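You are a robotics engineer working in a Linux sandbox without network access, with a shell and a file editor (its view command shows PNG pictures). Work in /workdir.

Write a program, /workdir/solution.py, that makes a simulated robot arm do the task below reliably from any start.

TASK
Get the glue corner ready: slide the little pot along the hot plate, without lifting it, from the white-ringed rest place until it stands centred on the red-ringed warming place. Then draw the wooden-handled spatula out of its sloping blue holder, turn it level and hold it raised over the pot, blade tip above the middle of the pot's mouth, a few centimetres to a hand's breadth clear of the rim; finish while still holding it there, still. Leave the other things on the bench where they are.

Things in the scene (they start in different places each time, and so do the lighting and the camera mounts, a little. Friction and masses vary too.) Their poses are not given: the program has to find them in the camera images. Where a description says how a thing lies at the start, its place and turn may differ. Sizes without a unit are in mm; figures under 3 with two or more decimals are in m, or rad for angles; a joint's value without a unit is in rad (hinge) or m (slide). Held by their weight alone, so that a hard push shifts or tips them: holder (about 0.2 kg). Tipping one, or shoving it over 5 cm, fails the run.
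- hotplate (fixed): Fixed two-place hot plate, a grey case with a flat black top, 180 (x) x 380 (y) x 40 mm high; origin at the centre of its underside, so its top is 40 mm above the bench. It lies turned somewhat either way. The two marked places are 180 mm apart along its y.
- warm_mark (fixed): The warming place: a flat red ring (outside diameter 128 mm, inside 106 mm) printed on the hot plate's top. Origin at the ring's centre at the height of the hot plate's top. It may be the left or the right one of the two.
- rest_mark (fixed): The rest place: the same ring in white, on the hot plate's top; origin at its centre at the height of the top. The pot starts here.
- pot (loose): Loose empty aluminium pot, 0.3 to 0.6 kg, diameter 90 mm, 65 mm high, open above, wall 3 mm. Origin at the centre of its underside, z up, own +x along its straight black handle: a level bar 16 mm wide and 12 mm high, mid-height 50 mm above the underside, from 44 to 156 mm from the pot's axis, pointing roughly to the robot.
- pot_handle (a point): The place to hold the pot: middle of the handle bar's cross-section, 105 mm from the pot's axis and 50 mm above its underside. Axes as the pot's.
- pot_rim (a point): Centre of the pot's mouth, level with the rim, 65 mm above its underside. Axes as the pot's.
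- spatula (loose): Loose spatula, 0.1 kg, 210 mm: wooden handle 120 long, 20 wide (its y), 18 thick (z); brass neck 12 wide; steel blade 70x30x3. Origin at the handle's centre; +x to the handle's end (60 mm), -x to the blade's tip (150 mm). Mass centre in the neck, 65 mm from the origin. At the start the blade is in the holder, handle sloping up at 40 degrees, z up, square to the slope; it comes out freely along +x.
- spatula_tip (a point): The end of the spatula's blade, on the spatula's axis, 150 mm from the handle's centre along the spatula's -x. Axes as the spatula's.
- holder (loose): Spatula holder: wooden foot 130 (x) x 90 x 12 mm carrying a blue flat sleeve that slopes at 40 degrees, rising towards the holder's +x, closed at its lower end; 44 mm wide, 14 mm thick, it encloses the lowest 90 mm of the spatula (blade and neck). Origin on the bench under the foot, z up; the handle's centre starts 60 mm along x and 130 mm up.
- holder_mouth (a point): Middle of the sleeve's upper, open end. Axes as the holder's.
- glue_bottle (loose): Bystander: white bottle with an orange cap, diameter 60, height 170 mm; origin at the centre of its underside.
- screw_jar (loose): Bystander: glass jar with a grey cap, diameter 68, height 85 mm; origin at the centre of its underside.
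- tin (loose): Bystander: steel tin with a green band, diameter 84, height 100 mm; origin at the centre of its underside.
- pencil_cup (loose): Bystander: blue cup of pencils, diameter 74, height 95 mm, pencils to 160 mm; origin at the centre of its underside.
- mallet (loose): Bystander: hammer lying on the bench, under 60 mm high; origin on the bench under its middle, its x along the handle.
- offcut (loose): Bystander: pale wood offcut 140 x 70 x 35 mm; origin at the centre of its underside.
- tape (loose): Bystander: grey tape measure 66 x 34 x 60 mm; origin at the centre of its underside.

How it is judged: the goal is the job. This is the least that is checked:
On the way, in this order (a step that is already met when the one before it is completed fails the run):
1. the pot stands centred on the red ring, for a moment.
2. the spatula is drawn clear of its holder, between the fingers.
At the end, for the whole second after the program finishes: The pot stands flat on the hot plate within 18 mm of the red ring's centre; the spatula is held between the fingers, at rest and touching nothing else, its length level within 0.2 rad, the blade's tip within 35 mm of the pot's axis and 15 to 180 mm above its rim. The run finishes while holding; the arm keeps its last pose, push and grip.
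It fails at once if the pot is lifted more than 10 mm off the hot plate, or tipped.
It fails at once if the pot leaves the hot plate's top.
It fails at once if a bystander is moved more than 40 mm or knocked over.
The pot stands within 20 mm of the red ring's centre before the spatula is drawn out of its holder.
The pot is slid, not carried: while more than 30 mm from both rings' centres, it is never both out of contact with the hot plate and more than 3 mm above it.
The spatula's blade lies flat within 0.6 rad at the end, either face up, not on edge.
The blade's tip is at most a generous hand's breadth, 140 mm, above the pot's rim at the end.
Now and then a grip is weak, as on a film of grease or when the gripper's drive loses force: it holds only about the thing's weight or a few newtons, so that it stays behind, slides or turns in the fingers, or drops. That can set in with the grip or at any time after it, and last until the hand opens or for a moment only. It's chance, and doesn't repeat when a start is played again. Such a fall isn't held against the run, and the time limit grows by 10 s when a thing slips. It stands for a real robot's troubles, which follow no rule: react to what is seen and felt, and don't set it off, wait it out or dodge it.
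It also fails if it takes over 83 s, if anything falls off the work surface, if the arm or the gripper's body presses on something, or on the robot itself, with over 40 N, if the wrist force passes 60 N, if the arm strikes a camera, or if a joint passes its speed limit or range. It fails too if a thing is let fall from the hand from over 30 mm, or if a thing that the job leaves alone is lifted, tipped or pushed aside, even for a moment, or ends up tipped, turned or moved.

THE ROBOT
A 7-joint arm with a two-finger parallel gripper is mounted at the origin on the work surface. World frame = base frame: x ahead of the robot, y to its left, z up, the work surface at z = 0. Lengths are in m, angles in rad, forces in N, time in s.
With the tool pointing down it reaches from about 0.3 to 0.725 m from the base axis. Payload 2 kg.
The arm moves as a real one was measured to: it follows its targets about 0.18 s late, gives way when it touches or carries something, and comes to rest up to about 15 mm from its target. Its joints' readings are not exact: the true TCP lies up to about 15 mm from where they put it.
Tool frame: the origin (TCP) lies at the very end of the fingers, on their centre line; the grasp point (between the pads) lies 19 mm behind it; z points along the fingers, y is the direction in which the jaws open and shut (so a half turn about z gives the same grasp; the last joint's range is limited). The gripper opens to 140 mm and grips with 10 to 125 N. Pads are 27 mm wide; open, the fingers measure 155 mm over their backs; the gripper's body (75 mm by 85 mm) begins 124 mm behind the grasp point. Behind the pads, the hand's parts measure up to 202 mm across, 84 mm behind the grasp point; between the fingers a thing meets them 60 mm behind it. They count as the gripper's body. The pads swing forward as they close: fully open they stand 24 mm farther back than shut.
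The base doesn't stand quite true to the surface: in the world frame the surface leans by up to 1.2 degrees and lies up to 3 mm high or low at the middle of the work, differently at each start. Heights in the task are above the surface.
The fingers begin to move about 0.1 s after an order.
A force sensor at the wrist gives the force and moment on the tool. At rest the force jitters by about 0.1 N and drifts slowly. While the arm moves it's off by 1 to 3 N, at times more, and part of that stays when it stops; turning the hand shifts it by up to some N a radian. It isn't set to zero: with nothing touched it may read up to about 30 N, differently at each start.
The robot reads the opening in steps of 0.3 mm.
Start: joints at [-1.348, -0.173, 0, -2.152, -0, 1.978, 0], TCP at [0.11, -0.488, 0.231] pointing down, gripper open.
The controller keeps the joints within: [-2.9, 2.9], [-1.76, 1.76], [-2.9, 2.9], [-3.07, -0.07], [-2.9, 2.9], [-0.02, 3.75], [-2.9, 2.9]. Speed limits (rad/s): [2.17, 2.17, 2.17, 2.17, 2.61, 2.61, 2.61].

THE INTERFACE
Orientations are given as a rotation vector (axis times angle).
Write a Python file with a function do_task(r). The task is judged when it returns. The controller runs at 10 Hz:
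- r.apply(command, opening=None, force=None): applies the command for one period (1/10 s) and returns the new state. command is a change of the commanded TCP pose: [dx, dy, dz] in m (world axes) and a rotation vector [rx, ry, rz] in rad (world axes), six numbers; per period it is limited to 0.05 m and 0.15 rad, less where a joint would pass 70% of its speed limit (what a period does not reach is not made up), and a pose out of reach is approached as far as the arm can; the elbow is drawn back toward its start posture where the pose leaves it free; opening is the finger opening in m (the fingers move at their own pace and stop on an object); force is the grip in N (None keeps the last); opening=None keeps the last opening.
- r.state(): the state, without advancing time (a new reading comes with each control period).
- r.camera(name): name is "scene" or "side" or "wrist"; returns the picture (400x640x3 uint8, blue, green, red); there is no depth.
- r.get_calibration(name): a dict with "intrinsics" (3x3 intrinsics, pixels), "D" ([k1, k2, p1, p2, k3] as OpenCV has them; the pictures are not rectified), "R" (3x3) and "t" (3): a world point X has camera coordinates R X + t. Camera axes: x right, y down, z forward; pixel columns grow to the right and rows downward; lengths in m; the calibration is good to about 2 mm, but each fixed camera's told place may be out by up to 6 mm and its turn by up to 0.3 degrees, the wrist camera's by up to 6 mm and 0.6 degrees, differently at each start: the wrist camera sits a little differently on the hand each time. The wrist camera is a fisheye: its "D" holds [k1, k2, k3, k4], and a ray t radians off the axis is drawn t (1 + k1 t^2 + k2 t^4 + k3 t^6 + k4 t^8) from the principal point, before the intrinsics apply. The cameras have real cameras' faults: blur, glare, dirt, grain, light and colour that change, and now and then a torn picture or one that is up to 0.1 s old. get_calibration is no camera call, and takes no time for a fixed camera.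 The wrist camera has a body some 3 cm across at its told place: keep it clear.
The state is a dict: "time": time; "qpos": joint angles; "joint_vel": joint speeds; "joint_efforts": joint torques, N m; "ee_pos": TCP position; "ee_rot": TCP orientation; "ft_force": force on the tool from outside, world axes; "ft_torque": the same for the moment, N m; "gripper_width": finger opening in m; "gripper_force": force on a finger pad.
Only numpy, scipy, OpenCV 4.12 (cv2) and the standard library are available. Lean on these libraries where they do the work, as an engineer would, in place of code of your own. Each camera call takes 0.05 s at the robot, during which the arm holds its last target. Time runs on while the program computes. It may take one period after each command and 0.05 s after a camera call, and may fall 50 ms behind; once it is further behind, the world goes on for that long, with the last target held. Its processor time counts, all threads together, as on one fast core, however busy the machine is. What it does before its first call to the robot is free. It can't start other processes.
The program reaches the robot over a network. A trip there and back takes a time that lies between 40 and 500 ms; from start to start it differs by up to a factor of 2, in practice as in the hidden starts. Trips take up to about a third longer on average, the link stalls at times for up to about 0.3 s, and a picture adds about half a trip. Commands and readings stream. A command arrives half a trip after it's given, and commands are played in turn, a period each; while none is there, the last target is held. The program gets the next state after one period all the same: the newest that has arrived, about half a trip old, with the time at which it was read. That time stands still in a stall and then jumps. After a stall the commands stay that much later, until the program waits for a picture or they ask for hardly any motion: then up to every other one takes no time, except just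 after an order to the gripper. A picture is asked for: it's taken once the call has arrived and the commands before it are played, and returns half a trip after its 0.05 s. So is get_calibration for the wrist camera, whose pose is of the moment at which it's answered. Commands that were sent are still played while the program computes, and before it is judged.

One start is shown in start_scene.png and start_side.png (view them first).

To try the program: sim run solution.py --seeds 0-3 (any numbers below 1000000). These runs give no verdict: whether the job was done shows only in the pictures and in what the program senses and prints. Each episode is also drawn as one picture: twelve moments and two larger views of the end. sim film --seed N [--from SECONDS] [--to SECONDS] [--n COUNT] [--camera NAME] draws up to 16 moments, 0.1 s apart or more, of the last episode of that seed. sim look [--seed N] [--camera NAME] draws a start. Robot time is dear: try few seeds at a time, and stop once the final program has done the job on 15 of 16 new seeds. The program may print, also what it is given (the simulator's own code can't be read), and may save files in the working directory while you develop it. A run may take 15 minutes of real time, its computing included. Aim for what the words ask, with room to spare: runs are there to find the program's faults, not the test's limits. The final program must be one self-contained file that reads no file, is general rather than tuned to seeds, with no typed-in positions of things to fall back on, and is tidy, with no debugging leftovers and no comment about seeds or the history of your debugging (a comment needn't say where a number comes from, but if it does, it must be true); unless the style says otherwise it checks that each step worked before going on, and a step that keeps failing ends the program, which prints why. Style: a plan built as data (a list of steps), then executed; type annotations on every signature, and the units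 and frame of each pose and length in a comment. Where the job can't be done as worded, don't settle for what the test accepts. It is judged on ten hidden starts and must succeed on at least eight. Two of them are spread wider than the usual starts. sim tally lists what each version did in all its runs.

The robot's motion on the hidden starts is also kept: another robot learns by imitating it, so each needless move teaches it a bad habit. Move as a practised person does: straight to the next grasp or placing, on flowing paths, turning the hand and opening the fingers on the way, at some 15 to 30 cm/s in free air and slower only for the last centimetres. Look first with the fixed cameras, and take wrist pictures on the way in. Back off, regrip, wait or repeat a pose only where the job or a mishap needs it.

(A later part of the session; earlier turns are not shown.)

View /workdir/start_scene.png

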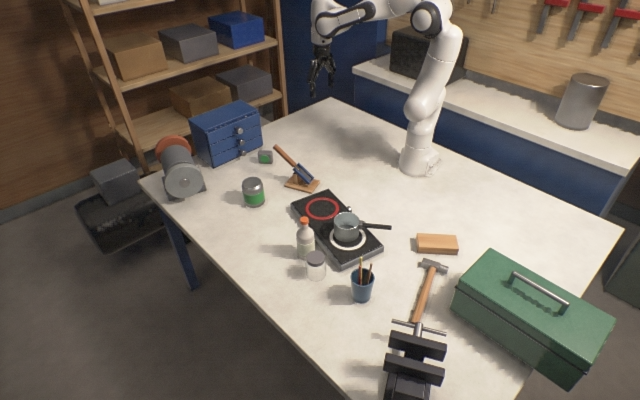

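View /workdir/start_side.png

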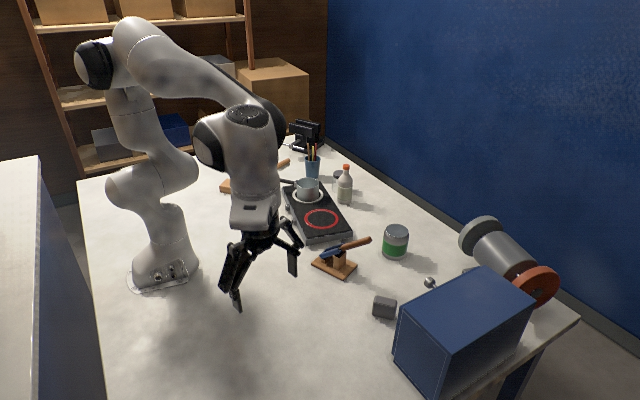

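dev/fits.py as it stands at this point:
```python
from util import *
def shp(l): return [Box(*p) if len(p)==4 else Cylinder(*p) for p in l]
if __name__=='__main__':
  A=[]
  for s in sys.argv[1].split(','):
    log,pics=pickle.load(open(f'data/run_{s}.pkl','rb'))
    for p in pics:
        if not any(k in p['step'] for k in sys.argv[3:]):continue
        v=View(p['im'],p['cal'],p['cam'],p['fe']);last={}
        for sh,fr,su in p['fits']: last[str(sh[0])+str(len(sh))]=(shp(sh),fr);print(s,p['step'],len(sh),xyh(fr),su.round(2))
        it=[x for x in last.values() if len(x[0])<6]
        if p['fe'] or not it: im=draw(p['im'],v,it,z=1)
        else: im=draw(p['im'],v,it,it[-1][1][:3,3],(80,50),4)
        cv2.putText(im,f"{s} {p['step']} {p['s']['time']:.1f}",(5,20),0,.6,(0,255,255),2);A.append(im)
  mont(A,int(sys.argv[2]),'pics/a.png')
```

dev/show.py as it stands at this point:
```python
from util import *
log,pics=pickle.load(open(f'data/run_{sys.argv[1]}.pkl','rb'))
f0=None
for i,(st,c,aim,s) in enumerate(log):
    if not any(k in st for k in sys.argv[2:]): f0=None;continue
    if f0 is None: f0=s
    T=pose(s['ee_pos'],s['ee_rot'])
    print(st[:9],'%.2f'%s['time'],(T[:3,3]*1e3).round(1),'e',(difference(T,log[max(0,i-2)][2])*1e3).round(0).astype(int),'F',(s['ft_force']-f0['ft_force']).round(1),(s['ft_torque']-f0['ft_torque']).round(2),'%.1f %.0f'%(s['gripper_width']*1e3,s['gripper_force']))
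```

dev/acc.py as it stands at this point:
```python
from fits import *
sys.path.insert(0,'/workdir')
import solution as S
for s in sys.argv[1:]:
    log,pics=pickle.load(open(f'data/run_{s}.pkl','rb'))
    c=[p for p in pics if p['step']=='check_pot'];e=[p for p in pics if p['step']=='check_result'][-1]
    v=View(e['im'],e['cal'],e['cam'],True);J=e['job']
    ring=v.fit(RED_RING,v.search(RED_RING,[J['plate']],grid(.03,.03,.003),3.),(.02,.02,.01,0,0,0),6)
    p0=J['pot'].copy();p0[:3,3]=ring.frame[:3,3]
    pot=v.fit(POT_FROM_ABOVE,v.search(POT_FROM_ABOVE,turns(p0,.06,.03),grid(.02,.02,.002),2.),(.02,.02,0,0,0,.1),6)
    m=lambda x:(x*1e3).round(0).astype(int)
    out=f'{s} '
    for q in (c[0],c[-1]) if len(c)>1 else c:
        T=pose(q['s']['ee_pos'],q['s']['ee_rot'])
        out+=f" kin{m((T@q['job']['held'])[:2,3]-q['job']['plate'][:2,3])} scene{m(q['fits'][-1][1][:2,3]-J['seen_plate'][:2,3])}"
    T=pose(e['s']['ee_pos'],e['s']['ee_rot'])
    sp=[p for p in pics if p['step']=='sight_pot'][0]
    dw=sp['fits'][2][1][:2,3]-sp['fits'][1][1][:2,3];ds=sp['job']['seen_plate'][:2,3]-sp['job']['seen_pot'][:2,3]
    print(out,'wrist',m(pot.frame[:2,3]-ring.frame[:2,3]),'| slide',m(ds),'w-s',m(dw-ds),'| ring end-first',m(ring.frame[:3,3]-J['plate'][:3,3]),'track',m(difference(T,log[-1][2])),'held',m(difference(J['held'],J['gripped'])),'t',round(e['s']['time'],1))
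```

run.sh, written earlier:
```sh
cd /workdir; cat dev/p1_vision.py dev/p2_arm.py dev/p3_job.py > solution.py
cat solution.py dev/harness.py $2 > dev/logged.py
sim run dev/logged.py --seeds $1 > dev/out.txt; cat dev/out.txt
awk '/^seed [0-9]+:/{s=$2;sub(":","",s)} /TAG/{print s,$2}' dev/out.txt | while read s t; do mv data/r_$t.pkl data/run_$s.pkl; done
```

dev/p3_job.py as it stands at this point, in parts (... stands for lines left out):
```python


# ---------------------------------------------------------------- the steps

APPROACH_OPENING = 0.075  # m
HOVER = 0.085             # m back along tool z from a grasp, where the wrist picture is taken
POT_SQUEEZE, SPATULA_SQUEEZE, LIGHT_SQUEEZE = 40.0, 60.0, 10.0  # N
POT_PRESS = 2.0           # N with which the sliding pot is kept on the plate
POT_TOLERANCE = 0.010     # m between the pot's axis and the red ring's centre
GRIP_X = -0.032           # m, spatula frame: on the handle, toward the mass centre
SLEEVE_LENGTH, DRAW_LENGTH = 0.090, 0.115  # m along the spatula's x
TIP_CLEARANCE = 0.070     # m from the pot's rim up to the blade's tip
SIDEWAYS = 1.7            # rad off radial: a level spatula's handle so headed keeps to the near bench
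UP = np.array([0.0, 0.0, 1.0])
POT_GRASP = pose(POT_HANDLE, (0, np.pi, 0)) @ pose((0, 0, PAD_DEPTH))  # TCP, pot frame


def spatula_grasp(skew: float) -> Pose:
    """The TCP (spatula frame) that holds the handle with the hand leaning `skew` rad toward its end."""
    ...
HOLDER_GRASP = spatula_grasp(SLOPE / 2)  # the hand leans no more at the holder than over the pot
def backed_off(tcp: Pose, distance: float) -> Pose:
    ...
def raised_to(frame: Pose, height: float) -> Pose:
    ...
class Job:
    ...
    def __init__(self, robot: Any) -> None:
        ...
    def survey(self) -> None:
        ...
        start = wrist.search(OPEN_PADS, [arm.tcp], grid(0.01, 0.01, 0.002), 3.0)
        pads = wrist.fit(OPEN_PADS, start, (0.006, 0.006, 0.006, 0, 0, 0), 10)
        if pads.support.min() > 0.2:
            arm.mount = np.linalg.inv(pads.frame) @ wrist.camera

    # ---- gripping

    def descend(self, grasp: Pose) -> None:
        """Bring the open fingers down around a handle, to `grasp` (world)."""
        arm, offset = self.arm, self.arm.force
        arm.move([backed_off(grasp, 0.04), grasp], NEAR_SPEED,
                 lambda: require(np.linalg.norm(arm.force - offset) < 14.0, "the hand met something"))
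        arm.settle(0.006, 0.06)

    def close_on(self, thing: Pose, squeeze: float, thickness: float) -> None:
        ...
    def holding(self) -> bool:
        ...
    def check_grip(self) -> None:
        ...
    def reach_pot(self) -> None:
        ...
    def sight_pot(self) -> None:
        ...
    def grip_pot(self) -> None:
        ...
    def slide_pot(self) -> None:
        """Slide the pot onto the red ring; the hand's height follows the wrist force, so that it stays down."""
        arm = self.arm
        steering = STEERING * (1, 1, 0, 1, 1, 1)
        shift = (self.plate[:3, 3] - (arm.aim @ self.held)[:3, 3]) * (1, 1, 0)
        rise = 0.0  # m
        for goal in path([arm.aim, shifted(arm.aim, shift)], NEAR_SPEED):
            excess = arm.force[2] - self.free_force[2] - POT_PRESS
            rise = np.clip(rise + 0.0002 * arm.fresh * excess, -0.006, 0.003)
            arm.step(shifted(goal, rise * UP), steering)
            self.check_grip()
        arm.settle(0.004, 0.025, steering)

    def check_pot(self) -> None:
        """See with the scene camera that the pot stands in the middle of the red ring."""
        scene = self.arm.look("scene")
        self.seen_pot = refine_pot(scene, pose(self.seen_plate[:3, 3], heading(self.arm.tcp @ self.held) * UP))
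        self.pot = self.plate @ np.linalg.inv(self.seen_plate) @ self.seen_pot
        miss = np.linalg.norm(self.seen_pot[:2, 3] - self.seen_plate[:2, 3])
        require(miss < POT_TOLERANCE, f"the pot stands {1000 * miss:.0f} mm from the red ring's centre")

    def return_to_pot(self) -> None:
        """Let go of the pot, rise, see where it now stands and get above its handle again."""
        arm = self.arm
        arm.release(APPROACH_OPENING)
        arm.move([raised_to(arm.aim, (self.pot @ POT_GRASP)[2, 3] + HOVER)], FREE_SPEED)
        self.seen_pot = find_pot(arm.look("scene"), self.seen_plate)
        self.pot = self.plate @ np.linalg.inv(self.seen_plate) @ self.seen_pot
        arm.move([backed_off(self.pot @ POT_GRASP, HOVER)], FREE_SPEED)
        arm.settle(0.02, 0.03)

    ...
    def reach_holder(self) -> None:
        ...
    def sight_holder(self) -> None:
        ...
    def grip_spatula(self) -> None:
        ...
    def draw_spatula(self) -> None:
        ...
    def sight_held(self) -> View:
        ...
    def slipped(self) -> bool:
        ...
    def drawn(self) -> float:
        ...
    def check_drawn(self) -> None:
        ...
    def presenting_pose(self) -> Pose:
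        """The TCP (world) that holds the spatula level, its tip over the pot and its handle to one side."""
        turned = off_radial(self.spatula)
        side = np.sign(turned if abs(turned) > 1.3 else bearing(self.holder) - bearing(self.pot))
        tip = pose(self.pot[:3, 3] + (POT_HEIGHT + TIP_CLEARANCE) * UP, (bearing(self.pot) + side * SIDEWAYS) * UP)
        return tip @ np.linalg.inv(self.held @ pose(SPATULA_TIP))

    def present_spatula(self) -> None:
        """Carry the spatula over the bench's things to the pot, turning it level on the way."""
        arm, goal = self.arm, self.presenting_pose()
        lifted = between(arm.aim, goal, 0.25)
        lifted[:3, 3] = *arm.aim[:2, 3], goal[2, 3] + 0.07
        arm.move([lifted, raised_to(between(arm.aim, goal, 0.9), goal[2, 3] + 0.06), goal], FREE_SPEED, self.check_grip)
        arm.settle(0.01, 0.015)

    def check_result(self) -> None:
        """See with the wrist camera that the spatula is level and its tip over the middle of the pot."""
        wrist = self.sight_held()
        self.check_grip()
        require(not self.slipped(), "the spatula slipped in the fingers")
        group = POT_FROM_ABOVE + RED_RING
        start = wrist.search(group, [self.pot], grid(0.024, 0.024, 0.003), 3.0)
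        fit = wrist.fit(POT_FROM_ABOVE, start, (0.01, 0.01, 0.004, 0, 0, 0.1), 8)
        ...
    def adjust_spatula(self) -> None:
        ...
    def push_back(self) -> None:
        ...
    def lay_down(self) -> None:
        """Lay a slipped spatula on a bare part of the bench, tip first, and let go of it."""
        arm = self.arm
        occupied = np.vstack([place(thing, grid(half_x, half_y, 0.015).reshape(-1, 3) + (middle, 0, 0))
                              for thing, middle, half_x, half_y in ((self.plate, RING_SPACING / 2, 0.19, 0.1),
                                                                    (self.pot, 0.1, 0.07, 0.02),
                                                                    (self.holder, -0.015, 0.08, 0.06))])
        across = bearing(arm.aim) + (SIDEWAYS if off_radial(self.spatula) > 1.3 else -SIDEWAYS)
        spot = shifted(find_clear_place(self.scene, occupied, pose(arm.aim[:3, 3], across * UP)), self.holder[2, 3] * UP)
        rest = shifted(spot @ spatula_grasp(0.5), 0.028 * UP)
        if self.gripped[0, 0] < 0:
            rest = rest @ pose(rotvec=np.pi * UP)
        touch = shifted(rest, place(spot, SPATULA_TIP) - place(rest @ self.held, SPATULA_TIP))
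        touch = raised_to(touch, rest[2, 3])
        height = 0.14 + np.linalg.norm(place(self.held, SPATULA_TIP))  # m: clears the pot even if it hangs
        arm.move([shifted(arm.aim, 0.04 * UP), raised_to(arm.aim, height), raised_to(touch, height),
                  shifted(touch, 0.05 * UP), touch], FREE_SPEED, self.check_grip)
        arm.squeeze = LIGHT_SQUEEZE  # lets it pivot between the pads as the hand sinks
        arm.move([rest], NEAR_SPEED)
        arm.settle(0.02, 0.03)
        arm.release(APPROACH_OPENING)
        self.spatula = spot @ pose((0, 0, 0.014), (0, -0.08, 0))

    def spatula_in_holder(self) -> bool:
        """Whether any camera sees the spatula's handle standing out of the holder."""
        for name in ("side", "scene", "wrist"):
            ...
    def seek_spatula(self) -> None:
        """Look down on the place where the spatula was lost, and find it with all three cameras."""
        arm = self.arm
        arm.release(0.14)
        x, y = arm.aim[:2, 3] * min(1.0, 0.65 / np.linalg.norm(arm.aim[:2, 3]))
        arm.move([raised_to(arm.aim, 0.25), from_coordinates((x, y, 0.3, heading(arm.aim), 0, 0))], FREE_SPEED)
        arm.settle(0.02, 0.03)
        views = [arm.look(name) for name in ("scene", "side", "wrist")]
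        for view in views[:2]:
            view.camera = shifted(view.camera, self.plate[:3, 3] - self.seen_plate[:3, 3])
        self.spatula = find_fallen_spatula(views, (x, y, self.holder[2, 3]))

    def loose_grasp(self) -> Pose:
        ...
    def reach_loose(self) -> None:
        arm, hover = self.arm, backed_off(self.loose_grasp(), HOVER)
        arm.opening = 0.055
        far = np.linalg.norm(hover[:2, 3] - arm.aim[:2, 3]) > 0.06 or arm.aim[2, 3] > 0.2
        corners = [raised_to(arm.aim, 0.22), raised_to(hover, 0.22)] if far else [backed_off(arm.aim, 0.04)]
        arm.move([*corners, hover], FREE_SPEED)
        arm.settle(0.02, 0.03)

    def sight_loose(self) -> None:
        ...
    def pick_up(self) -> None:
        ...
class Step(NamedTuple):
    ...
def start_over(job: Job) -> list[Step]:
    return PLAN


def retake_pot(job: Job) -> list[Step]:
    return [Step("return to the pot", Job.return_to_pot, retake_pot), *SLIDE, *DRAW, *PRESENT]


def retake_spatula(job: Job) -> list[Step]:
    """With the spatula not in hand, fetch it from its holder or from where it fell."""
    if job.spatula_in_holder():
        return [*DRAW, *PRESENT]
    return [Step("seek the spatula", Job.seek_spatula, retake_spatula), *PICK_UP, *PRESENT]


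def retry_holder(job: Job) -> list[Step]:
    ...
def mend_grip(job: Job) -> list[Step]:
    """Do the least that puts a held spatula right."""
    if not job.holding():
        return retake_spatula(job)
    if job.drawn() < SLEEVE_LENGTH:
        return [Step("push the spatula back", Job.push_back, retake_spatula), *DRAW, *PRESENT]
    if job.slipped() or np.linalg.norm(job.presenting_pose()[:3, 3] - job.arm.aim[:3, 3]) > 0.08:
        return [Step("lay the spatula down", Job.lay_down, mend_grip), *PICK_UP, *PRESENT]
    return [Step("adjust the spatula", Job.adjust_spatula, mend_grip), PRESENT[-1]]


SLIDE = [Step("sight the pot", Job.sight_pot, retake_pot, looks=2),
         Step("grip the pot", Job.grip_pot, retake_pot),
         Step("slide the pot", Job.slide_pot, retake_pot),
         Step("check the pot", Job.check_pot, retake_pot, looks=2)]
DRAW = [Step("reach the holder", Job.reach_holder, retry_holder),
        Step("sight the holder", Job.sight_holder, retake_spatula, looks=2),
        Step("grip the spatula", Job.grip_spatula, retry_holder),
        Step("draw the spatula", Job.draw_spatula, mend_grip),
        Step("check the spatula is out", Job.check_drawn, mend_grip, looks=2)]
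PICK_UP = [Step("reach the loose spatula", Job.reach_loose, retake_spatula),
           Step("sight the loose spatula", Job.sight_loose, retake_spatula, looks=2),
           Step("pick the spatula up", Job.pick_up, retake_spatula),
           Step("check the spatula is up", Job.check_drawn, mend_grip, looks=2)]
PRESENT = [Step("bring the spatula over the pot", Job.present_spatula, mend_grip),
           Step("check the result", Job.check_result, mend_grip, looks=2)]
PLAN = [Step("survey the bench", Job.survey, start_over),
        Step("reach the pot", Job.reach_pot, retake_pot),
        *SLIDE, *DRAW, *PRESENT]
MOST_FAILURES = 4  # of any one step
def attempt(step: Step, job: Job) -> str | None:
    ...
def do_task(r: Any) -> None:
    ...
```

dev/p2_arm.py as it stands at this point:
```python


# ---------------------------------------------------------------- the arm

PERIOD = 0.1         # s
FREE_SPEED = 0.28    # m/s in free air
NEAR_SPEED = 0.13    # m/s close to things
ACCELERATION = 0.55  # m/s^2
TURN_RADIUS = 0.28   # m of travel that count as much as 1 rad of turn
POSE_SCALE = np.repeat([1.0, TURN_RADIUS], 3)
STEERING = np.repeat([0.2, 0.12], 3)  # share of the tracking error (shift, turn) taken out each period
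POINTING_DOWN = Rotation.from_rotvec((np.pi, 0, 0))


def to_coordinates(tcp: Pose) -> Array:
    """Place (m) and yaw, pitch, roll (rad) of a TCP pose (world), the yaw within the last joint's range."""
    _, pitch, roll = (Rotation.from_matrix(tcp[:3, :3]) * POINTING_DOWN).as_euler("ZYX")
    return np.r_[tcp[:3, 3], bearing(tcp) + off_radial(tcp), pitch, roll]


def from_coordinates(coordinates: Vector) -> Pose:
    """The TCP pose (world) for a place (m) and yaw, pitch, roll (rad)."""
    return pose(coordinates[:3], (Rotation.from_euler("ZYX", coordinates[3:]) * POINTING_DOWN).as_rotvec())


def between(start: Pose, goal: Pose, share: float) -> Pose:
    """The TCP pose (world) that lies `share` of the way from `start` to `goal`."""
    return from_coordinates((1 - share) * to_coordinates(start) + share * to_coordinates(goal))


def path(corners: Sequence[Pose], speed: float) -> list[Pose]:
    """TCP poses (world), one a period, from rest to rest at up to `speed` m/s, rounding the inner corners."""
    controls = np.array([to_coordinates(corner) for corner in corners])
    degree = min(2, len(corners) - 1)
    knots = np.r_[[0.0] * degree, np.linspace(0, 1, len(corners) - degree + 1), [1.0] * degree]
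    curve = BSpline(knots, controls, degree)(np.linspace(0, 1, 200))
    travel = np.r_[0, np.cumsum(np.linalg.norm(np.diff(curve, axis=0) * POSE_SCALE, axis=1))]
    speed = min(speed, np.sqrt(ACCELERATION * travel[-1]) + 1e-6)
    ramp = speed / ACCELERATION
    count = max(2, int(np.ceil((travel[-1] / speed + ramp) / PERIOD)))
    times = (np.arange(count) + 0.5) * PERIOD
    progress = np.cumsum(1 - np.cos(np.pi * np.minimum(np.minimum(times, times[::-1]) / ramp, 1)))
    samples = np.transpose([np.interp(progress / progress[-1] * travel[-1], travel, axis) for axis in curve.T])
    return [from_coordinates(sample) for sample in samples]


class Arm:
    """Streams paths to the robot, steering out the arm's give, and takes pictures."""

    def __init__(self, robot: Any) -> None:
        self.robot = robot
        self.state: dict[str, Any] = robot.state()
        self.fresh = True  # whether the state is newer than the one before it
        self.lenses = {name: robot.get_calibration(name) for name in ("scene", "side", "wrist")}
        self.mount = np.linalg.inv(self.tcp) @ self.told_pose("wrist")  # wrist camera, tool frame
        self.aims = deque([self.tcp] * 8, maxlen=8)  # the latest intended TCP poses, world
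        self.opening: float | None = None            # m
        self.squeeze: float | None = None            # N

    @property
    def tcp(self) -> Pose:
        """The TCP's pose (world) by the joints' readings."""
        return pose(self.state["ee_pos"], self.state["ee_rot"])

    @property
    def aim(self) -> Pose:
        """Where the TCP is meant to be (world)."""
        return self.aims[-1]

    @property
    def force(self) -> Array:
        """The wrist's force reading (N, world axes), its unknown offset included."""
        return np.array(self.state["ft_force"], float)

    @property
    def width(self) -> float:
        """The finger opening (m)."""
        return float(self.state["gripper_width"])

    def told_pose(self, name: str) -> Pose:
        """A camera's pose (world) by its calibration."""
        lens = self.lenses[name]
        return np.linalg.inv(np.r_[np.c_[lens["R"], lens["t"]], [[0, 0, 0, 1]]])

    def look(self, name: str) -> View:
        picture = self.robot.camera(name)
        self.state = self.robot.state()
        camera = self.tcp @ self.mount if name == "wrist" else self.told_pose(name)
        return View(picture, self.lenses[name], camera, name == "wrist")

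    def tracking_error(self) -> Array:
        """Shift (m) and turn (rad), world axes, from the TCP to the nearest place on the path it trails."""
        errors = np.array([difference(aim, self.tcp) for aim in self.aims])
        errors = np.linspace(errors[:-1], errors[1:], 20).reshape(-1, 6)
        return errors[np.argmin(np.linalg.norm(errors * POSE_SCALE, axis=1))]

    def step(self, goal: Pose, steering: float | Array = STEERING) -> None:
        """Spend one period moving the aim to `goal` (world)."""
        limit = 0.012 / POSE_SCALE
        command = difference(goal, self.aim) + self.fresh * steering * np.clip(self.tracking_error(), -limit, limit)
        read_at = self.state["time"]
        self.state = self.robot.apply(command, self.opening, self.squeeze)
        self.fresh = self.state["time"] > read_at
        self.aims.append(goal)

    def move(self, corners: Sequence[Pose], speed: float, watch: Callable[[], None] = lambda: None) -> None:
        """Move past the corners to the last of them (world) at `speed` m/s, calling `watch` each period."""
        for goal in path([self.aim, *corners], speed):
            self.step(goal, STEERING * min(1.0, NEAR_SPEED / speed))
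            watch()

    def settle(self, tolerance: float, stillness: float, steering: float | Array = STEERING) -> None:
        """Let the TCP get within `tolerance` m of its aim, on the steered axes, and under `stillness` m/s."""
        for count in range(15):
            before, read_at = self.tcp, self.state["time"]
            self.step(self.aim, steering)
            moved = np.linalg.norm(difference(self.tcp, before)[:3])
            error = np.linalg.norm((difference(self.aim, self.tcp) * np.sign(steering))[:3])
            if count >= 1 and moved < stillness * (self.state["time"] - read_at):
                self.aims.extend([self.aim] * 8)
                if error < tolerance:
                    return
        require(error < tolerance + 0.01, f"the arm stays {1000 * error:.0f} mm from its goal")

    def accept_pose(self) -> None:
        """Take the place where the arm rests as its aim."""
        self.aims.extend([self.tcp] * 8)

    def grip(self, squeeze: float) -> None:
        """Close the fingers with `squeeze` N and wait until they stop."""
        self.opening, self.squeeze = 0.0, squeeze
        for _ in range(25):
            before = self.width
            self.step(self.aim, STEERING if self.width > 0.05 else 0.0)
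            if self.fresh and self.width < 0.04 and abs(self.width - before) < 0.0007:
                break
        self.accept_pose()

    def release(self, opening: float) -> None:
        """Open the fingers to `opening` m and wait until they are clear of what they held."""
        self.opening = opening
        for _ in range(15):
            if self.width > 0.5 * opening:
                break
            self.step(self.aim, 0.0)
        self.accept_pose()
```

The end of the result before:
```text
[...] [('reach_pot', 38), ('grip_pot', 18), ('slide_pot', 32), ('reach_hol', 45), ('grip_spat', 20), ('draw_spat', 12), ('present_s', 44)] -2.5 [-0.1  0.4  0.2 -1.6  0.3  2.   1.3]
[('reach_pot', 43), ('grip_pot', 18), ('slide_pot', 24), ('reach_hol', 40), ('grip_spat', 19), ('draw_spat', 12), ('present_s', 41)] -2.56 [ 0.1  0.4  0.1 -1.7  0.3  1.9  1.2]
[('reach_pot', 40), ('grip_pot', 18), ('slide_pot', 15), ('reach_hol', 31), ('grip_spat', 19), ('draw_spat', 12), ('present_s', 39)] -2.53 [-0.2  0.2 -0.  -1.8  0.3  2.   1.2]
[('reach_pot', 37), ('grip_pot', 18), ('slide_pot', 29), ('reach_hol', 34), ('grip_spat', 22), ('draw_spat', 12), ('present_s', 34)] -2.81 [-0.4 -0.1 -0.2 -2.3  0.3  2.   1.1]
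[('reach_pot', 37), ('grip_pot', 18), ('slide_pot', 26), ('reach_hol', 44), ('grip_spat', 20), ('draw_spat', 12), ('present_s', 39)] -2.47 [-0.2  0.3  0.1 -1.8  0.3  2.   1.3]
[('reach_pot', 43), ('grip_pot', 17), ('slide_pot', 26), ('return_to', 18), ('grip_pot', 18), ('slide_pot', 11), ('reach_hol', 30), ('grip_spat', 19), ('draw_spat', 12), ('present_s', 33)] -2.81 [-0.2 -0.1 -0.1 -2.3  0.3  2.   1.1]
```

```bash
cd /workdir; cat > dev/t4.py <<'E'
from fits import *
RIM=[POT_FROM_ABOVE[0]._replace(sign=0),POT[1]]
for s in range(0,9):
    log,pics=pickle.load(open(f'data/run_{s}.pkl','rb'))
    p=[p for p in pics if p['step']=='check_pot'][-1];v=View(p['im'],p['cal'],p['cam'],False);f=p['fits'][-1][1];pl=p['job']['seen_plate']
    o=[f]+[v.fit(sh,f,ON_BENCH,3).frame for sh in (RIM,RIM[:1],POT[:1],[POT_FROM_ABOVE[0],POT[1]])]+[v.fit(RED_RING,pl,(.01,.01,0,0,0,0),3).frame]
    print(s,*[((x-pl)[:2,3]*1e3).round(0) for x in o])
E
python3 dev/t4.py
```

```text
0 [-7. -5.] [-6. -5.] [-6. -5.] [-6. -5.] [-5. -5.] [1. 0.]
1 [-3. -1.] [-3. -5.] [-4. -5.] [-4. -1.] [-0. -3.] [ 0. -2.]
2 [ 5. -4.] [ 4. -5.] [ 4. -5.] [ 5. -4.] [ 3. -5.] [-0. -1.]
3 [ 1. -7.] [-1. -7.] [-1. -7.] [ 1. -7.] [-1. -7.] [-0.  0.]
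4 [2. 1.] [ 2. -1.] [ 2. -1.] [3. 2.] [ 1. -1.] [3. 2.]
5 [5. 3.] [5. 1.] [5. 2.] [5. 3.] [5. 1.] [0. 0.]
6 [ 6. -4.] [ 7. -5.] [ 8. -5.] [ 6. -4.] [ 7. -7.] [-1. -1.]
7 [-1. -6.] [-2. -7.] [-1. -7.] [-1. -6.] [-1. -7.] [-1. -1.]
8 [5. 2.] [7. 1.] [7. 1.] [6. 2.] [5. 1.] [2. 1.]
```

```bash
cd /workdir; python3 - <<'E'
p='dev/p3_job.py';s=open(p).read()
a=s.index("        self.pot = self.plate @ np.linalg.inv(self.seen_plate) @ self.seen_pot\n        miss");b=s.index("    def return_to_pot")
s=s[:a]+'''        red = scene.fit(RED_RING, self.seen_plate, (0.004, 0.004, 0, 0, 0, 0), 3).frame
        self.pot = shifted(self.seen_pot, self.plate[:3, 3] - red[:3, 3])
        self.held = np.linalg.inv(self.arm.tcp) @ self.pot
        require(self.pot_miss() < POT_TOLERANCE,
                f"the pot stands {1000 * self.pot_miss():.0f} mm from the red ring's centre")

    def pot_miss(self) -> float:
        """Distance (m) of the pot, as last seen, from the red ring's centre."""
        return float(np.linalg.norm(self.pot[:2, 3] - self.plate[:2, 3]))

'''+s[b:]
s=s.replace("POT_TOLERANCE = 0.010","POT_DRAG = 0.005          # m by which the arm gives way to the sliding pot\nPOT_TOLERANCE = 0.010").replace("TIP_CLEARANCE = 0.070","TIP_CLEARANCE = 0.065")
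s=s.replace('''        for goal in path([arm.aim, shifted(arm.aim, shift)], NEAR_SPEED):''','''        for count, goal in enumerate(path([arm.aim, shifted(arm.aim, shift)], NEAR_SPEED)):''')
s=s.replace("arm.step(shifted(goal, rise * UP), steering)","arm.step(shifted(goal, rise * UP), steering, (count < 2) * POT_DRAG / 2 * unit(shift))")
s=s.replace("arm.settle(0.004, 0.025, steering)","arm.settle(0.0045, 0.025, steering)")
s=s.replace('''def retake_spatula(''','''def correct_pot(job: Job) -> list[Step]:
    """Nudge a pot that is nearly right; one that is farther out has slipped and needs a new grip."""
    if not job.holding() or job.pot_miss() > 2 * POT_TOLERANCE:
        return retake_pot(job)
    return [Step("nudge the pot", Job.slide_pot, retake_pot),
            Step("check the nudged pot", Job.check_pot, retake_pot, looks=2), *DRAW, *PRESENT]


def retake_spatula(''')
s=s.replace('Step("check the pot", Job.check_pot, retake_pot','Step("check the pot", Job.check_pot, correct_pot')
open(p,'w').write(s)
p='dev/p2_arm.py';s=open(p).read()
s=s.replace('''steering: float | Array = STEERING) -> None:
        """Spend one period moving the aim to `goal` (world)."""''','''steering: float | Array = STEERING, push: Vector = (0, 0, 0)) -> None:
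        """Spend one period moving the aim to `goal` (world), and the arm's target `push` (m, world) beyond."""''')
s=s.replace('''        read_at = self.state["time"]
        self.state = self.robot.apply''','''        command[:3] += push
        read_at = self.state["time"]
        self.state = self.robot.apply''')
open(p,'w').write(s)
E
mk(){ cat > dev/mis_$1.py <<E
_m={'done':False,'on':False}
def MISHAP(R,c,o,f):
    if not _m['done'] and R.step=='$2' and R.n>=$3: _m['on']=True;_m['done']=True;_m['k']=0
    if _m['on']:
        _m['k']+=1
        if o>0.01 or _m['k']>$4: _m['on']=False
        else: return c,$5,$6
    return c,o,f
E
}
mk stay draw_spatula 4 5 0.026 f; mk drop present_spatula 4 4 0.04 f; mk drop2 present_spatula 18 4 0.04 f; mk loose present_spatula 3 999 0.0199 10
bash dev/run.sh 9 dev/mis_stay.py; bash dev/run.sh 10 dev/mis_drop.py; bash dev/run.sh 12 dev/mis_drop2.py; bash dev/run.sh 13 dev/mis_loose.py
```

```text
seed 9: ran (28.49 s, 0.94 s of it while the program computed)
  peaks : {'wrist_N': 3.0, 'joint_speed': 0.37}
    Could not check the pot: the pot stands 11 mm from the red ring's centre.
    Could not draw the spatula: the handle slipped from the fingers' hold.
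    Done: the tip is 18 mm from the pot's axis and 83 mm above its rim, the spatula 0.01 rad off level.
1 run
seed 10: ran (35.17 s, 4.17 s of it while the program computed)
  peaks : {'wrist_N': 3.2, 'joint_speed': 0.46}
    Could not bring the spatula over the pot: the handle slipped from the fingers' hold.
    Done: the tip is 15 mm from the pot's axis and 74 mm above its rim, the spatula 0.03 rad off level.
1 run
seed 12: ran (45.48 s, 7.44 s of it while the program computed)
  peaks : {'wrist_N': 34.52, 'joint_speed': 0.41}
    Could not bring the spatula over the pot: the handle slipped from the fingers' hold.
    Could not reach the loose spatula: the arm stays 37 mm from its goal.
    Done: the tip is 5 mm from the pot's axis and 74 mm above its rim, the spatula 0.03 rad off level.
1 run
seed 13: ran (22.33 s, 0.92 s of it while the program computed)
  peaks : {'wrist_N': 3.29, 'joint_speed': 0.33}
    Done: the tip is 11 mm from the pot's axis and 75 mm above its rim, the spatula 0.01 rad off level.
1 run
```

```bash
cd /workdir; sim film --seed 12 --from 19 --to 40 --n 16; python3 dev/show.py 12 seek reach_loose | awk 'NR%3==0'; python3 dev/fits.py 12,10 4 seek loose; python3 dev/acc.py 9 10 12 13
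```

View /workdir/pics/a.png

```text
picture: /workdir/pics/part_0_12.png
seek_spat 20.30 [605.3  45.4 209.4] e [  8 -15   4 -29   0  13] F [ 0.4 -0.1  0.2] [ 0.    0.01 -0.  ] 64.5 0
seek_spat 20.62 [605.3  45.4 209.4] e [  8 -15   4 -29   0  13] F [ 0.7 -0.1 -0.1] [-0.01  0.02  0.01] 139.6 0
seek_spat 20.92 [605.   45.5 214.1] e [ 0  0 -2  1 -1 -4] F [ 0.2  0.9 -1.5] [-0.02 -0.01 -0.  ] 139.9 0
seek_spat 21.22 [607.2  49.7 267. ] e [  2   4  -1  25 -10  -8] F [-0.  -0.5  1.1] [ 0.02  0.1  -0.08] 139.9 0
seek_spat 21.51 [604.3  55.2 299.9] e [-1 10  0 44 -2 -3] F [0.4 0.6 0.6] [ 0.19  0.28 -0.12] 139.9 0
reach_loo 25.52 [604.   49.  297.5] e [-1  4 -3 29  3 -4] F [ 0.5  0.1 -0.3] [ 0.14  0.19 -0.12] 137.5 0
reach_loo 25.83 [605.4  44.1 290.5] e [ -4   0  -6  24  12 -12] F [-0.5  0.5 -0.1] [ 0.19  0.35 -0.1 ] 61.4 0
reach_loo 26.13 [644.4  27.7 255.7] e [-11  -1  -7  19  13  -9] F [ 3.1 -0.7  1.3] [ 0.18  0.23 -0.1 ] 54.9 0
reach_loo 26.43 [687.6  14.3 186.8] e [-11   0 -12  15  16   1] F [ 1.4  1.1 -1.7] [ 0.17  0.13 -0.07] 54.9 0
reach_loo 26.73 [707.8  10.9 119.9] e [-5  1  1 12 15  2] F [ 2.3 -0.5  4.6] [-0.05 -0.06 -0.03] 54.9 0
reach_loo 27.03 [714.7   9.9 116.8] e [ 1  1 38 12 -2  1] F [-4.  -0.9 16.1] [0.38 1.44 0.07] 54.9 6
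reach_loo 27.32 [715.8   9.9 116.7] e [ 2  1 38 12 -5  0] F [-4.3 -1.  17.2] [0.42 1.52 0.07] 54.9 7
reach_loo 27.63 [716.9   9.8 116.4] e [ 3  1 38 11 -7 -1] F [-5.8 -0.8 20.2] [0.62 1.71 0.09] 54.9 8
reach_loo 27.93 [717.5   9.5 115.8] e [  4   0  37  11 -10  -1] F [-7.  -0.7 25. ] [0.79 2.03 0.14] 54.9 9
reach_loo 28.23 [717.6   9.5 115.6] e [  4   0  37  10 -10  -1] F [-7.9 -0.8 29. ] [0.96 2.29 0.18] 54.9 11
seek_spat 29.04 [717.5   9.3 115.1] e [  4   0  36   7 -11  -1] F [-5.1 -2.3 24.9] [0.15 1.45 0.03] 59.0 8
seek_spat 29.08 [717.    8.  112.3] e [  3  -1  34   4 -10  -2] F [-2.9 -1.8 15.5] [-0.05  0.94 -0.04] 68.9 5
seek_spat 29.64 [719.8   4.   89.8] e [  6  -5  11  -5 -16  -5] F [-4.3 -2.1 16.4] [ 0.33  0.47 -0.04] 139.9 10
seek_spat 29.94 [720.    4.   90.1] e [ 0  0 -5  0 -1  0] F [-3.3 -1.9 12.2] [ 0.25  0.52 -0.05] 139.9 9
seek_spat 30.24 [711.5   5.7 101.8] e [ -5   2 -51  -1  20   2] F [ 1.1 -0.1 -4.7] [ 0.28  0.2  -0.09] 139.9 0
seek_spat 30.54 [697.9   7.5 177.8] e [ -2   4 -50  -2  19   4] F [-1.  -1.  -2.1] [ 0.28  0.12 -0.08] 139.9 0
seek_spat 30.82 [672.5   7.2 245.1] e [  9   4 -43  -4  10   3] F [ 0.7  2.7 -0.3] [ 0.26  0.21 -0.08] 139.9 0
seek_spat 31.14 [657.9   7.  266.2] e [  8   3 -34  -5   8   3] F [ 0.  -0.2  0.3] [ 0.25  0.24 -0.08] 139.9 0
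seek_spat 31.42 [657.6   5.7 265.8] e [  8   2 -34  -5   9   1] F [ 0.4 -0.2 -0. ] [ 0.25  0.21 -0.08] 139.9 0
seek_spat 31.73 [656.6   3.6 269.3] e [  7   0 -31  -6   7  -2] F [ 1.2 -0.5 -0.4] [ 0.26  0.2  -0.08] 139.9 0
seek_spat 32.03 [653.6   2.2 278.9] e [  4  -1 -21  -5   2  -4] F [ 0.5 -0.1 -0.1] [ 0.23  0.2  -0.08] 139.9 0
reach_loo 36.33 [648.8   1.8 289.7] e [ -1  -2 -10  -5   0  -5] F [ 0.7 -0.  -0.6] [ 0.25  0.24 -0.09] 139.9 0
reach_loo 36.64 [648.7   1.9 289.8] e [-5 -2 -6 -5  0 -5] F [ 0.9 -0.3 -0.5] [ 0.25  0.24 -0.09] 65.5 0
reach_loo 36.96 [656.7   1.9 268.2] e [-31  -5  21  -6   9  -8] F [-1.   0.7  0.7] [ 0.24  0.31 -0.08] 54.9 0
reach_loo 37.25 [686.6   2.6 194.9] e [-20  -6  25  -7  16  -7] F [1.2 0.2 0.6] [ 0.27  0.11 -0.07] 54.9 0
reach_loo 37.56 [705.9   3.9 117.6] e [-4 -5 20 -7 15 -5] F [-0.4  0.4 -2.1] [ 0.26  0.15 -0.08] 54.9 0
reach_loo 37.86 [710.2   5.3  76.8] e [ 0 -4 -2 -6 15 -3] F [-0.  -0.8 -1.1] [ 0.26  0.19 -0.08] 54.9 0
12 sight_loose 3 [ 0.7322 -0.0209  0.0148 -1.1416] [0.83 0.77 0.55]
10 sight_loose 3 [ 0.6146 -0.4069  0.0651 -0.6211] [0.64 0.85 0.56]
9  kin[ 2 -4] scene[0 1] kin[-1  2] scene[0 1] wrist [-3  0] | slide [  37 -149] w-s [ 1 -1] | ring end-first [-11  -9  -7] track [-4  1  5 -7  1  6] held [  2   0   4   0 -66  19] t 27.0
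10  kin[ 1 -4] scene[1 0] wrist [-2 -6] | slide [13 76] w-s [-1  0] | ring end-first [-2 -9 -5] track [ 3  3 -1  0 -4 -3] held [   4    0    4    0 -203    0] t 33.8
12  kin[ 2 -1] scene[0 0] wrist [-4 -6] | slide [ 23 139] w-s [-2  0] | ring end-first [ 3 -5 -6] track [-3  1  2 -2 -2  2] held [-2  0 -1  0 43  5] t 44.1
13  kin[ 1 -3] scene[0 0] wrist [-2 -5] | slide [21 83] w-s [0 1] | ring end-first [-1 -8 -3] track [-2  2  0 -2 -2  0] held [  2   0   2   0 -54  -1] t 21.0
```

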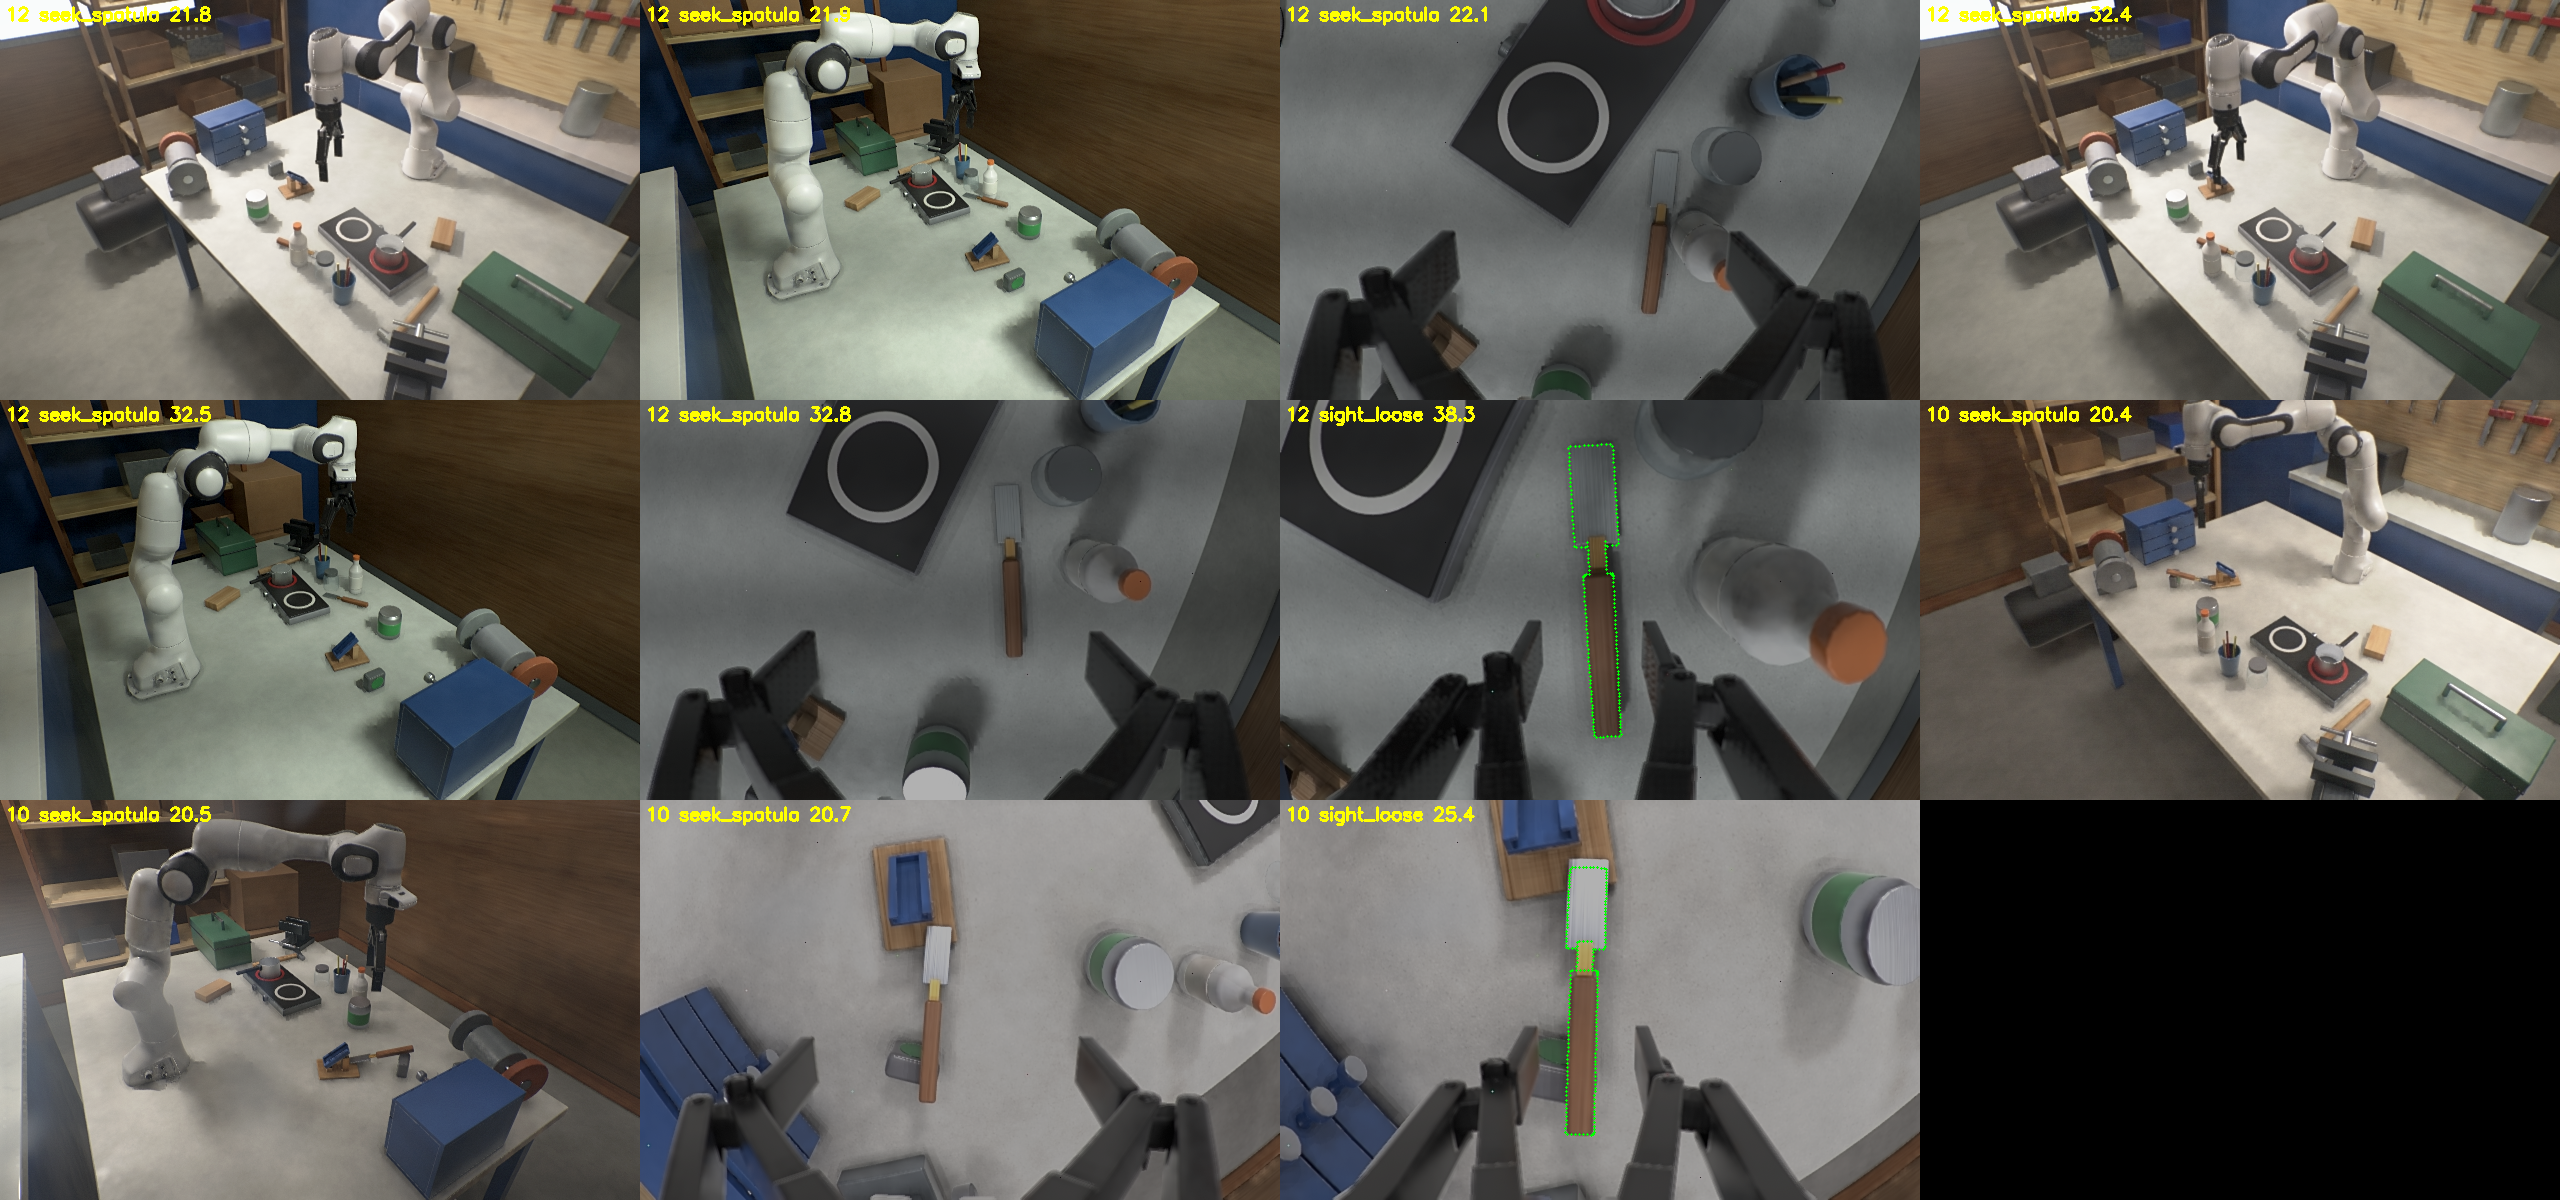

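```bash
cd /workdir; python3 - <<'E'
p='dev/p3_job.py';s=open(p).read()
def rep(a,b):
    global s
    assert a in s,a
    s=s.replace(a,b)
rep("POT_TOLERANCE = 0.010","POT_TOLERANCE = 0.012")
rep("SIDEWAYS =","TIP_OVERRUN = 0.007       # m along the blade by which the tip, held sideways, lands beyond its aim\nSIDEWAYS =")
rep("        return tip @ np.linalg.inv(","        return tip @ pose((TIP_OVERRUN, 0, 0)) @ np.linalg.inv(")
rep('''        arm, offset = self.arm, self.arm.force
        arm.move([backed_off(grasp, 0.04), grasp], NEAR_SPEED,
                 lambda: require(np.linalg.norm(arm.force - offset) < 14.0, "the hand met something"))
        arm.settle(0.006, 0.06)
''','''        self.arm.move([backed_off(grasp, 0.04), grasp], NEAR_SPEED, self.force_guard())
        self.arm.settle(0.006, 0.06)
''')
rep('''    def descend(''','''    def force_guard(self) -> Callable[[], None]:
        """A check that fails once the wrist force is 10 N from what it is now."""
        offset = self.arm.force
        return lambda: require(np.linalg.norm(self.arm.force - offset) < 10.0, "the hand met something")

    def descend(''')
rep('''Carry the spatula over the bench's things to the pot, turning it level on the way.''','''Carry the spatula to the pot, levelling it on the way and keeping inside the bench's far things.''')
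rep('''        arm.move([lifted, raised_to(between(arm.aim, goal, 0.9), goal[2, 3] + 0.06), goal], FREE_SPEED, self.check_grip)
''','''        middle = raised_to(between(arm.aim, goal, 0.55), goal[2, 3] + 0.06)
        middle[:2, 3] *= min(1.0, 0.54 / np.linalg.norm(middle[:2, 3]))
        arm.move([lifted, middle, goal], FREE_SPEED, self.check_grip)
''')
rep('''        arm.release(0.14)
''','''        arm.release(NARROW_OPENING)
''')
rep('''heading(arm.aim), 0, 0))], FREE_SPEED)
''','''heading(arm.aim), 0, 0))], FREE_SPEED)
        arm.release(0.14)  # takes the fingers out of the picture
''')
rep("arm.opening = 0.055","arm.opening = NARROW_OPENING")
rep("APPROACH_OPENING = 0.075  # m","APPROACH_OPENING, NARROW_OPENING = 0.075, 0.046  # m")
rep('''else [backed_off(arm.aim, 0.04)]
        arm.move([*corners, hover], FREE_SPEED)''','''else [backed_off(arm.aim, 0.04)]
        arm.move([*corners, hover], FREE_SPEED, self.force_guard())''')
rep('''FREE_SPEED, self.check_grip)


# ---------------------------------------------------------------- the plan''','''FREE_SPEED, self.check_grip)

    def check_picked(self) -> None:
        """See that the spatula sits about as planned, and take how it sits as the grip to watch."""
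        self.sight_held()
        self.check_grip()
        require(np.linalg.norm(difference(self.held, self.gripped)[3:]) < 0.5, "the spatula turned in the fingers")
        self.gripped = self.held


# ---------------------------------------------------------------- the plan''')
rep('is up", Job.check_drawn','is up", Job.check_picked')
open(p,'w').write(s)
p='dev/p2_arm.py';s=open(p).read()
rep("self.width > 0.5 * opening","self.width > 0.55 * opening")
rep('''                    return
        require(error''','''                    return
                if error > 0.03:  # blocked: further steering would only press harder
                    break
        require(error''')
open(p,'w').write(s)
E
cat > dev/slips.py <<'E'
import pickle,sys
for s in sys.argv[1:]:
    log,_=pickle.load(open(f'/workdir/data/run_{s}.pkl','rb'))
    o=[]
    for k in('slide','draw','present'):
        L=[l[3] for l in log if l[0].startswith(k)]
        if L:o.append('%s F%.0f-%.0f w%.1f-%.1f'%(k,min(l['gripper_force'] for l in L),max(l['gripper_force'] for l in L),1e3*min(l['gripper_width'] for l in L),1e3*max(l['gripper_width'] for l in L)))
    print(s,*o,'q4 %.2f'%min(l[3]['qpos'][3] for l in log))
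E
sed -i 's/0.0199/0.0204/' dev/mis_loose.py; bash dev/run.sh 13 dev/mis_loose.py; bash dev/run.sh 14-21; python3 dev/slips.py $(seq 0 8) $(seq 13 21)
```

```text
seed 13: stopped at 83.00 s: out of time (83.0 s, 18.12 s of it while the program computed)
  peaks : {'wrist_N': 4.29, 'joint_speed': 0.49}
    Could not check the result: the wrist camera does not see the spatula in the hand.
    Could not check the result: the spatula slipped in the fingers.
    Could not sight the loose spatula: the wrist camera does not see the loose spatula.
    Could not sight the loose spatula: the wrist camera does not see the loose spatula.
    Could not sight the loose spatula: the wrist camera does not see the loose spatula.
    Could not pick the spatula up: the arm stays 28 mm from its goal.
    Could not pick the spatula up: the arm stays 17 mm from its goal.
    Could not pick the spatula up: the arm stays 31 mm from its goal.
1 run
seed 14: ran (22.88 s, 0.85 s of it while the program computed)
  peaks : {'wrist_N': 3.52, 'joint_speed': 0.33}
    Could not check the result: the tip is 20 mm from the pot's axis and 72 mm above its rim, the spatula 0.02 rad off level.
    Done: the tip is 10 mm from the pot's axis and 63 mm above its rim, the spatula 0.01 rad off level.
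seed 15: ran (24.96 s, 1.0 s of it while the program computed)
  peaks : {'wrist_N': 3.31, 'joint_speed': 0.33}
    Could not check the result: the tip is 23 mm from the pot's axis and 74 mm above its rim, the spatula 0.00 rad off level.
    Done: the tip is 7 mm from the pot's axis and 65 mm above its rim, the spatula 0.02 rad off level.
seed 16: ran (21.61 s, 0.78 s of it while the program computed)
  peaks : {'wrist_N': 3.04, 'joint_speed': 0.42}
    Done: the tip is 5 mm from the pot's axis and 63 mm above its rim, the spatula 0.01 rad off level.
seed 17: ran (24.22 s, 0.99 s of it while the program computed)
  peaks : {'wrist_N': 2.56, 'joint_speed': 0.36}
    Could not check the pot: the pot stands 15 mm from the red ring's centre.
    Done: the tip is 12 mm from the pot's axis and 79 mm above its rim, the spatula 0.01 rad off level.
seed 18: ran (20.89 s, 0.89 s of it while the program computed)
  peaks : {'wrist_N': 2.61, 'joint_speed': 0.34}
    Done: the tip is 6 mm from the pot's axis and 69 mm above its rim, the spatula 0.06 rad off level.
seed 19: ran (21.39 s, 1.02 s of it while the program computed)
  peaks : {'wrist_N': 2.85, 'joint_speed': 0.37}
    Done: the tip is 11 mm from the pot's axis and 74 mm above its rim, the spatula 0.01 rad off level.
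seed 20: ran (21.87 s, 0.82 s of it while the program computed)
  peaks : {'wrist_N': 3.4, 'joint_speed': 0.42}
    Done: the tip is 15 mm from the pot's axis and 75 mm above its rim, the spatula 0.01 rad off level.
seed 21: ran (25.48 s, 0.81 s of it while the program computed)
  peaks : {'wrist_N': 2.73, 'joint_speed': 0.34}
    Could not check the result: the tip is 19 mm from the pot's axis and 77 mm above its rim, the spatula 0.00 rad off level.
    Done: the tip is 8 mm from the pot's axis and 65 mm above its rim, the spatula 0.02 rad off level.
8 run
0 slide F42-42 w14.1-14.1 draw F58-59 w18.2-18.2 present F58-58 w18.2-18.2 q4 -2.54
1 slide F41-41 w14.4-14.4 draw F59-59 w18.2-18.2 present F59-59 w18.2-18.2 q4 -2.55
2 slide F42-42 w14.1-14.1 draw F58-59 w18.2-18.2 present F58-58 w18.2-18.2 q4 -2.59
3 slide F35-42 w14.1-14.4 draw F58-59 w18.2-18.2 present F58-58 w18.2-18.2 q4 -2.50
4 slide F42-42 w14.4-14.4 draw F18-29 w19.2-19.6 present F64-64 w17.8-17.8 q4 -2.56
5 slide F42-42 w14.4-14.4 draw F58-59 w18.2-18.2 present F58-59 w18.2-18.2 q4 -2.53
6 slide F41-41 w14.1-14.1 draw F58-59 w18.2-18.2 present F58-59 w18.2-18.2 q4 -2.81
7 slide F41-42 w14.1-14.1 draw F59-59 w18.5-18.5 present F59-59 w18.5-18.5 q4 -2.47
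8 slide F42-42 w14.1-14.1 draw F58-58 w18.2-18.2 present F58-58 w18.2-18.2 q4 -2.81
13 slide F42-42 w14.1-14.1 draw F58-58 w18.2-18.2 present F3-58 w18.2-19.9 q4 -2.57
14 slide F41-42 w13.7-13.7 draw F58-59 w18.5-18.5 present F58-58 w18.5-18.5 q4 -2.61
15 slide F39-39 w14.4-14.4 draw F58-59 w18.2-18.2 present F58-58 w18.2-18.2 q4 -2.67
16 slide F41-41 w14.4-14.4 draw F59-59 w18.2-18.2 present F59-59 w18.2-18.2 q4 -2.50
17 slide F41-42 w14.4-14.4 draw F58-59 w18.2-18.2 present F58-58 w18.2-18.2 q4 -2.55
18 slide F41-42 w14.1-14.1 draw F58-58 w18.5-18.5 present F58-58 w18.5-18.5 q4 -2.52
19 slide F42-42 w14.1-14.1 draw F59-59 w18.2-18.2 present F59-59 w18.2-18.2 q4 -2.65
20 slide F42-42 w14.1-14.1 draw F59-59 w18.2-18.2 present F59-59 w18.2-18.2 q4 -2.57
21 slide F39-39 w14.4-14.4 draw F58-59 w18.2-18.2 present F58-58 w18.2-18.2 q4 -2.58
```

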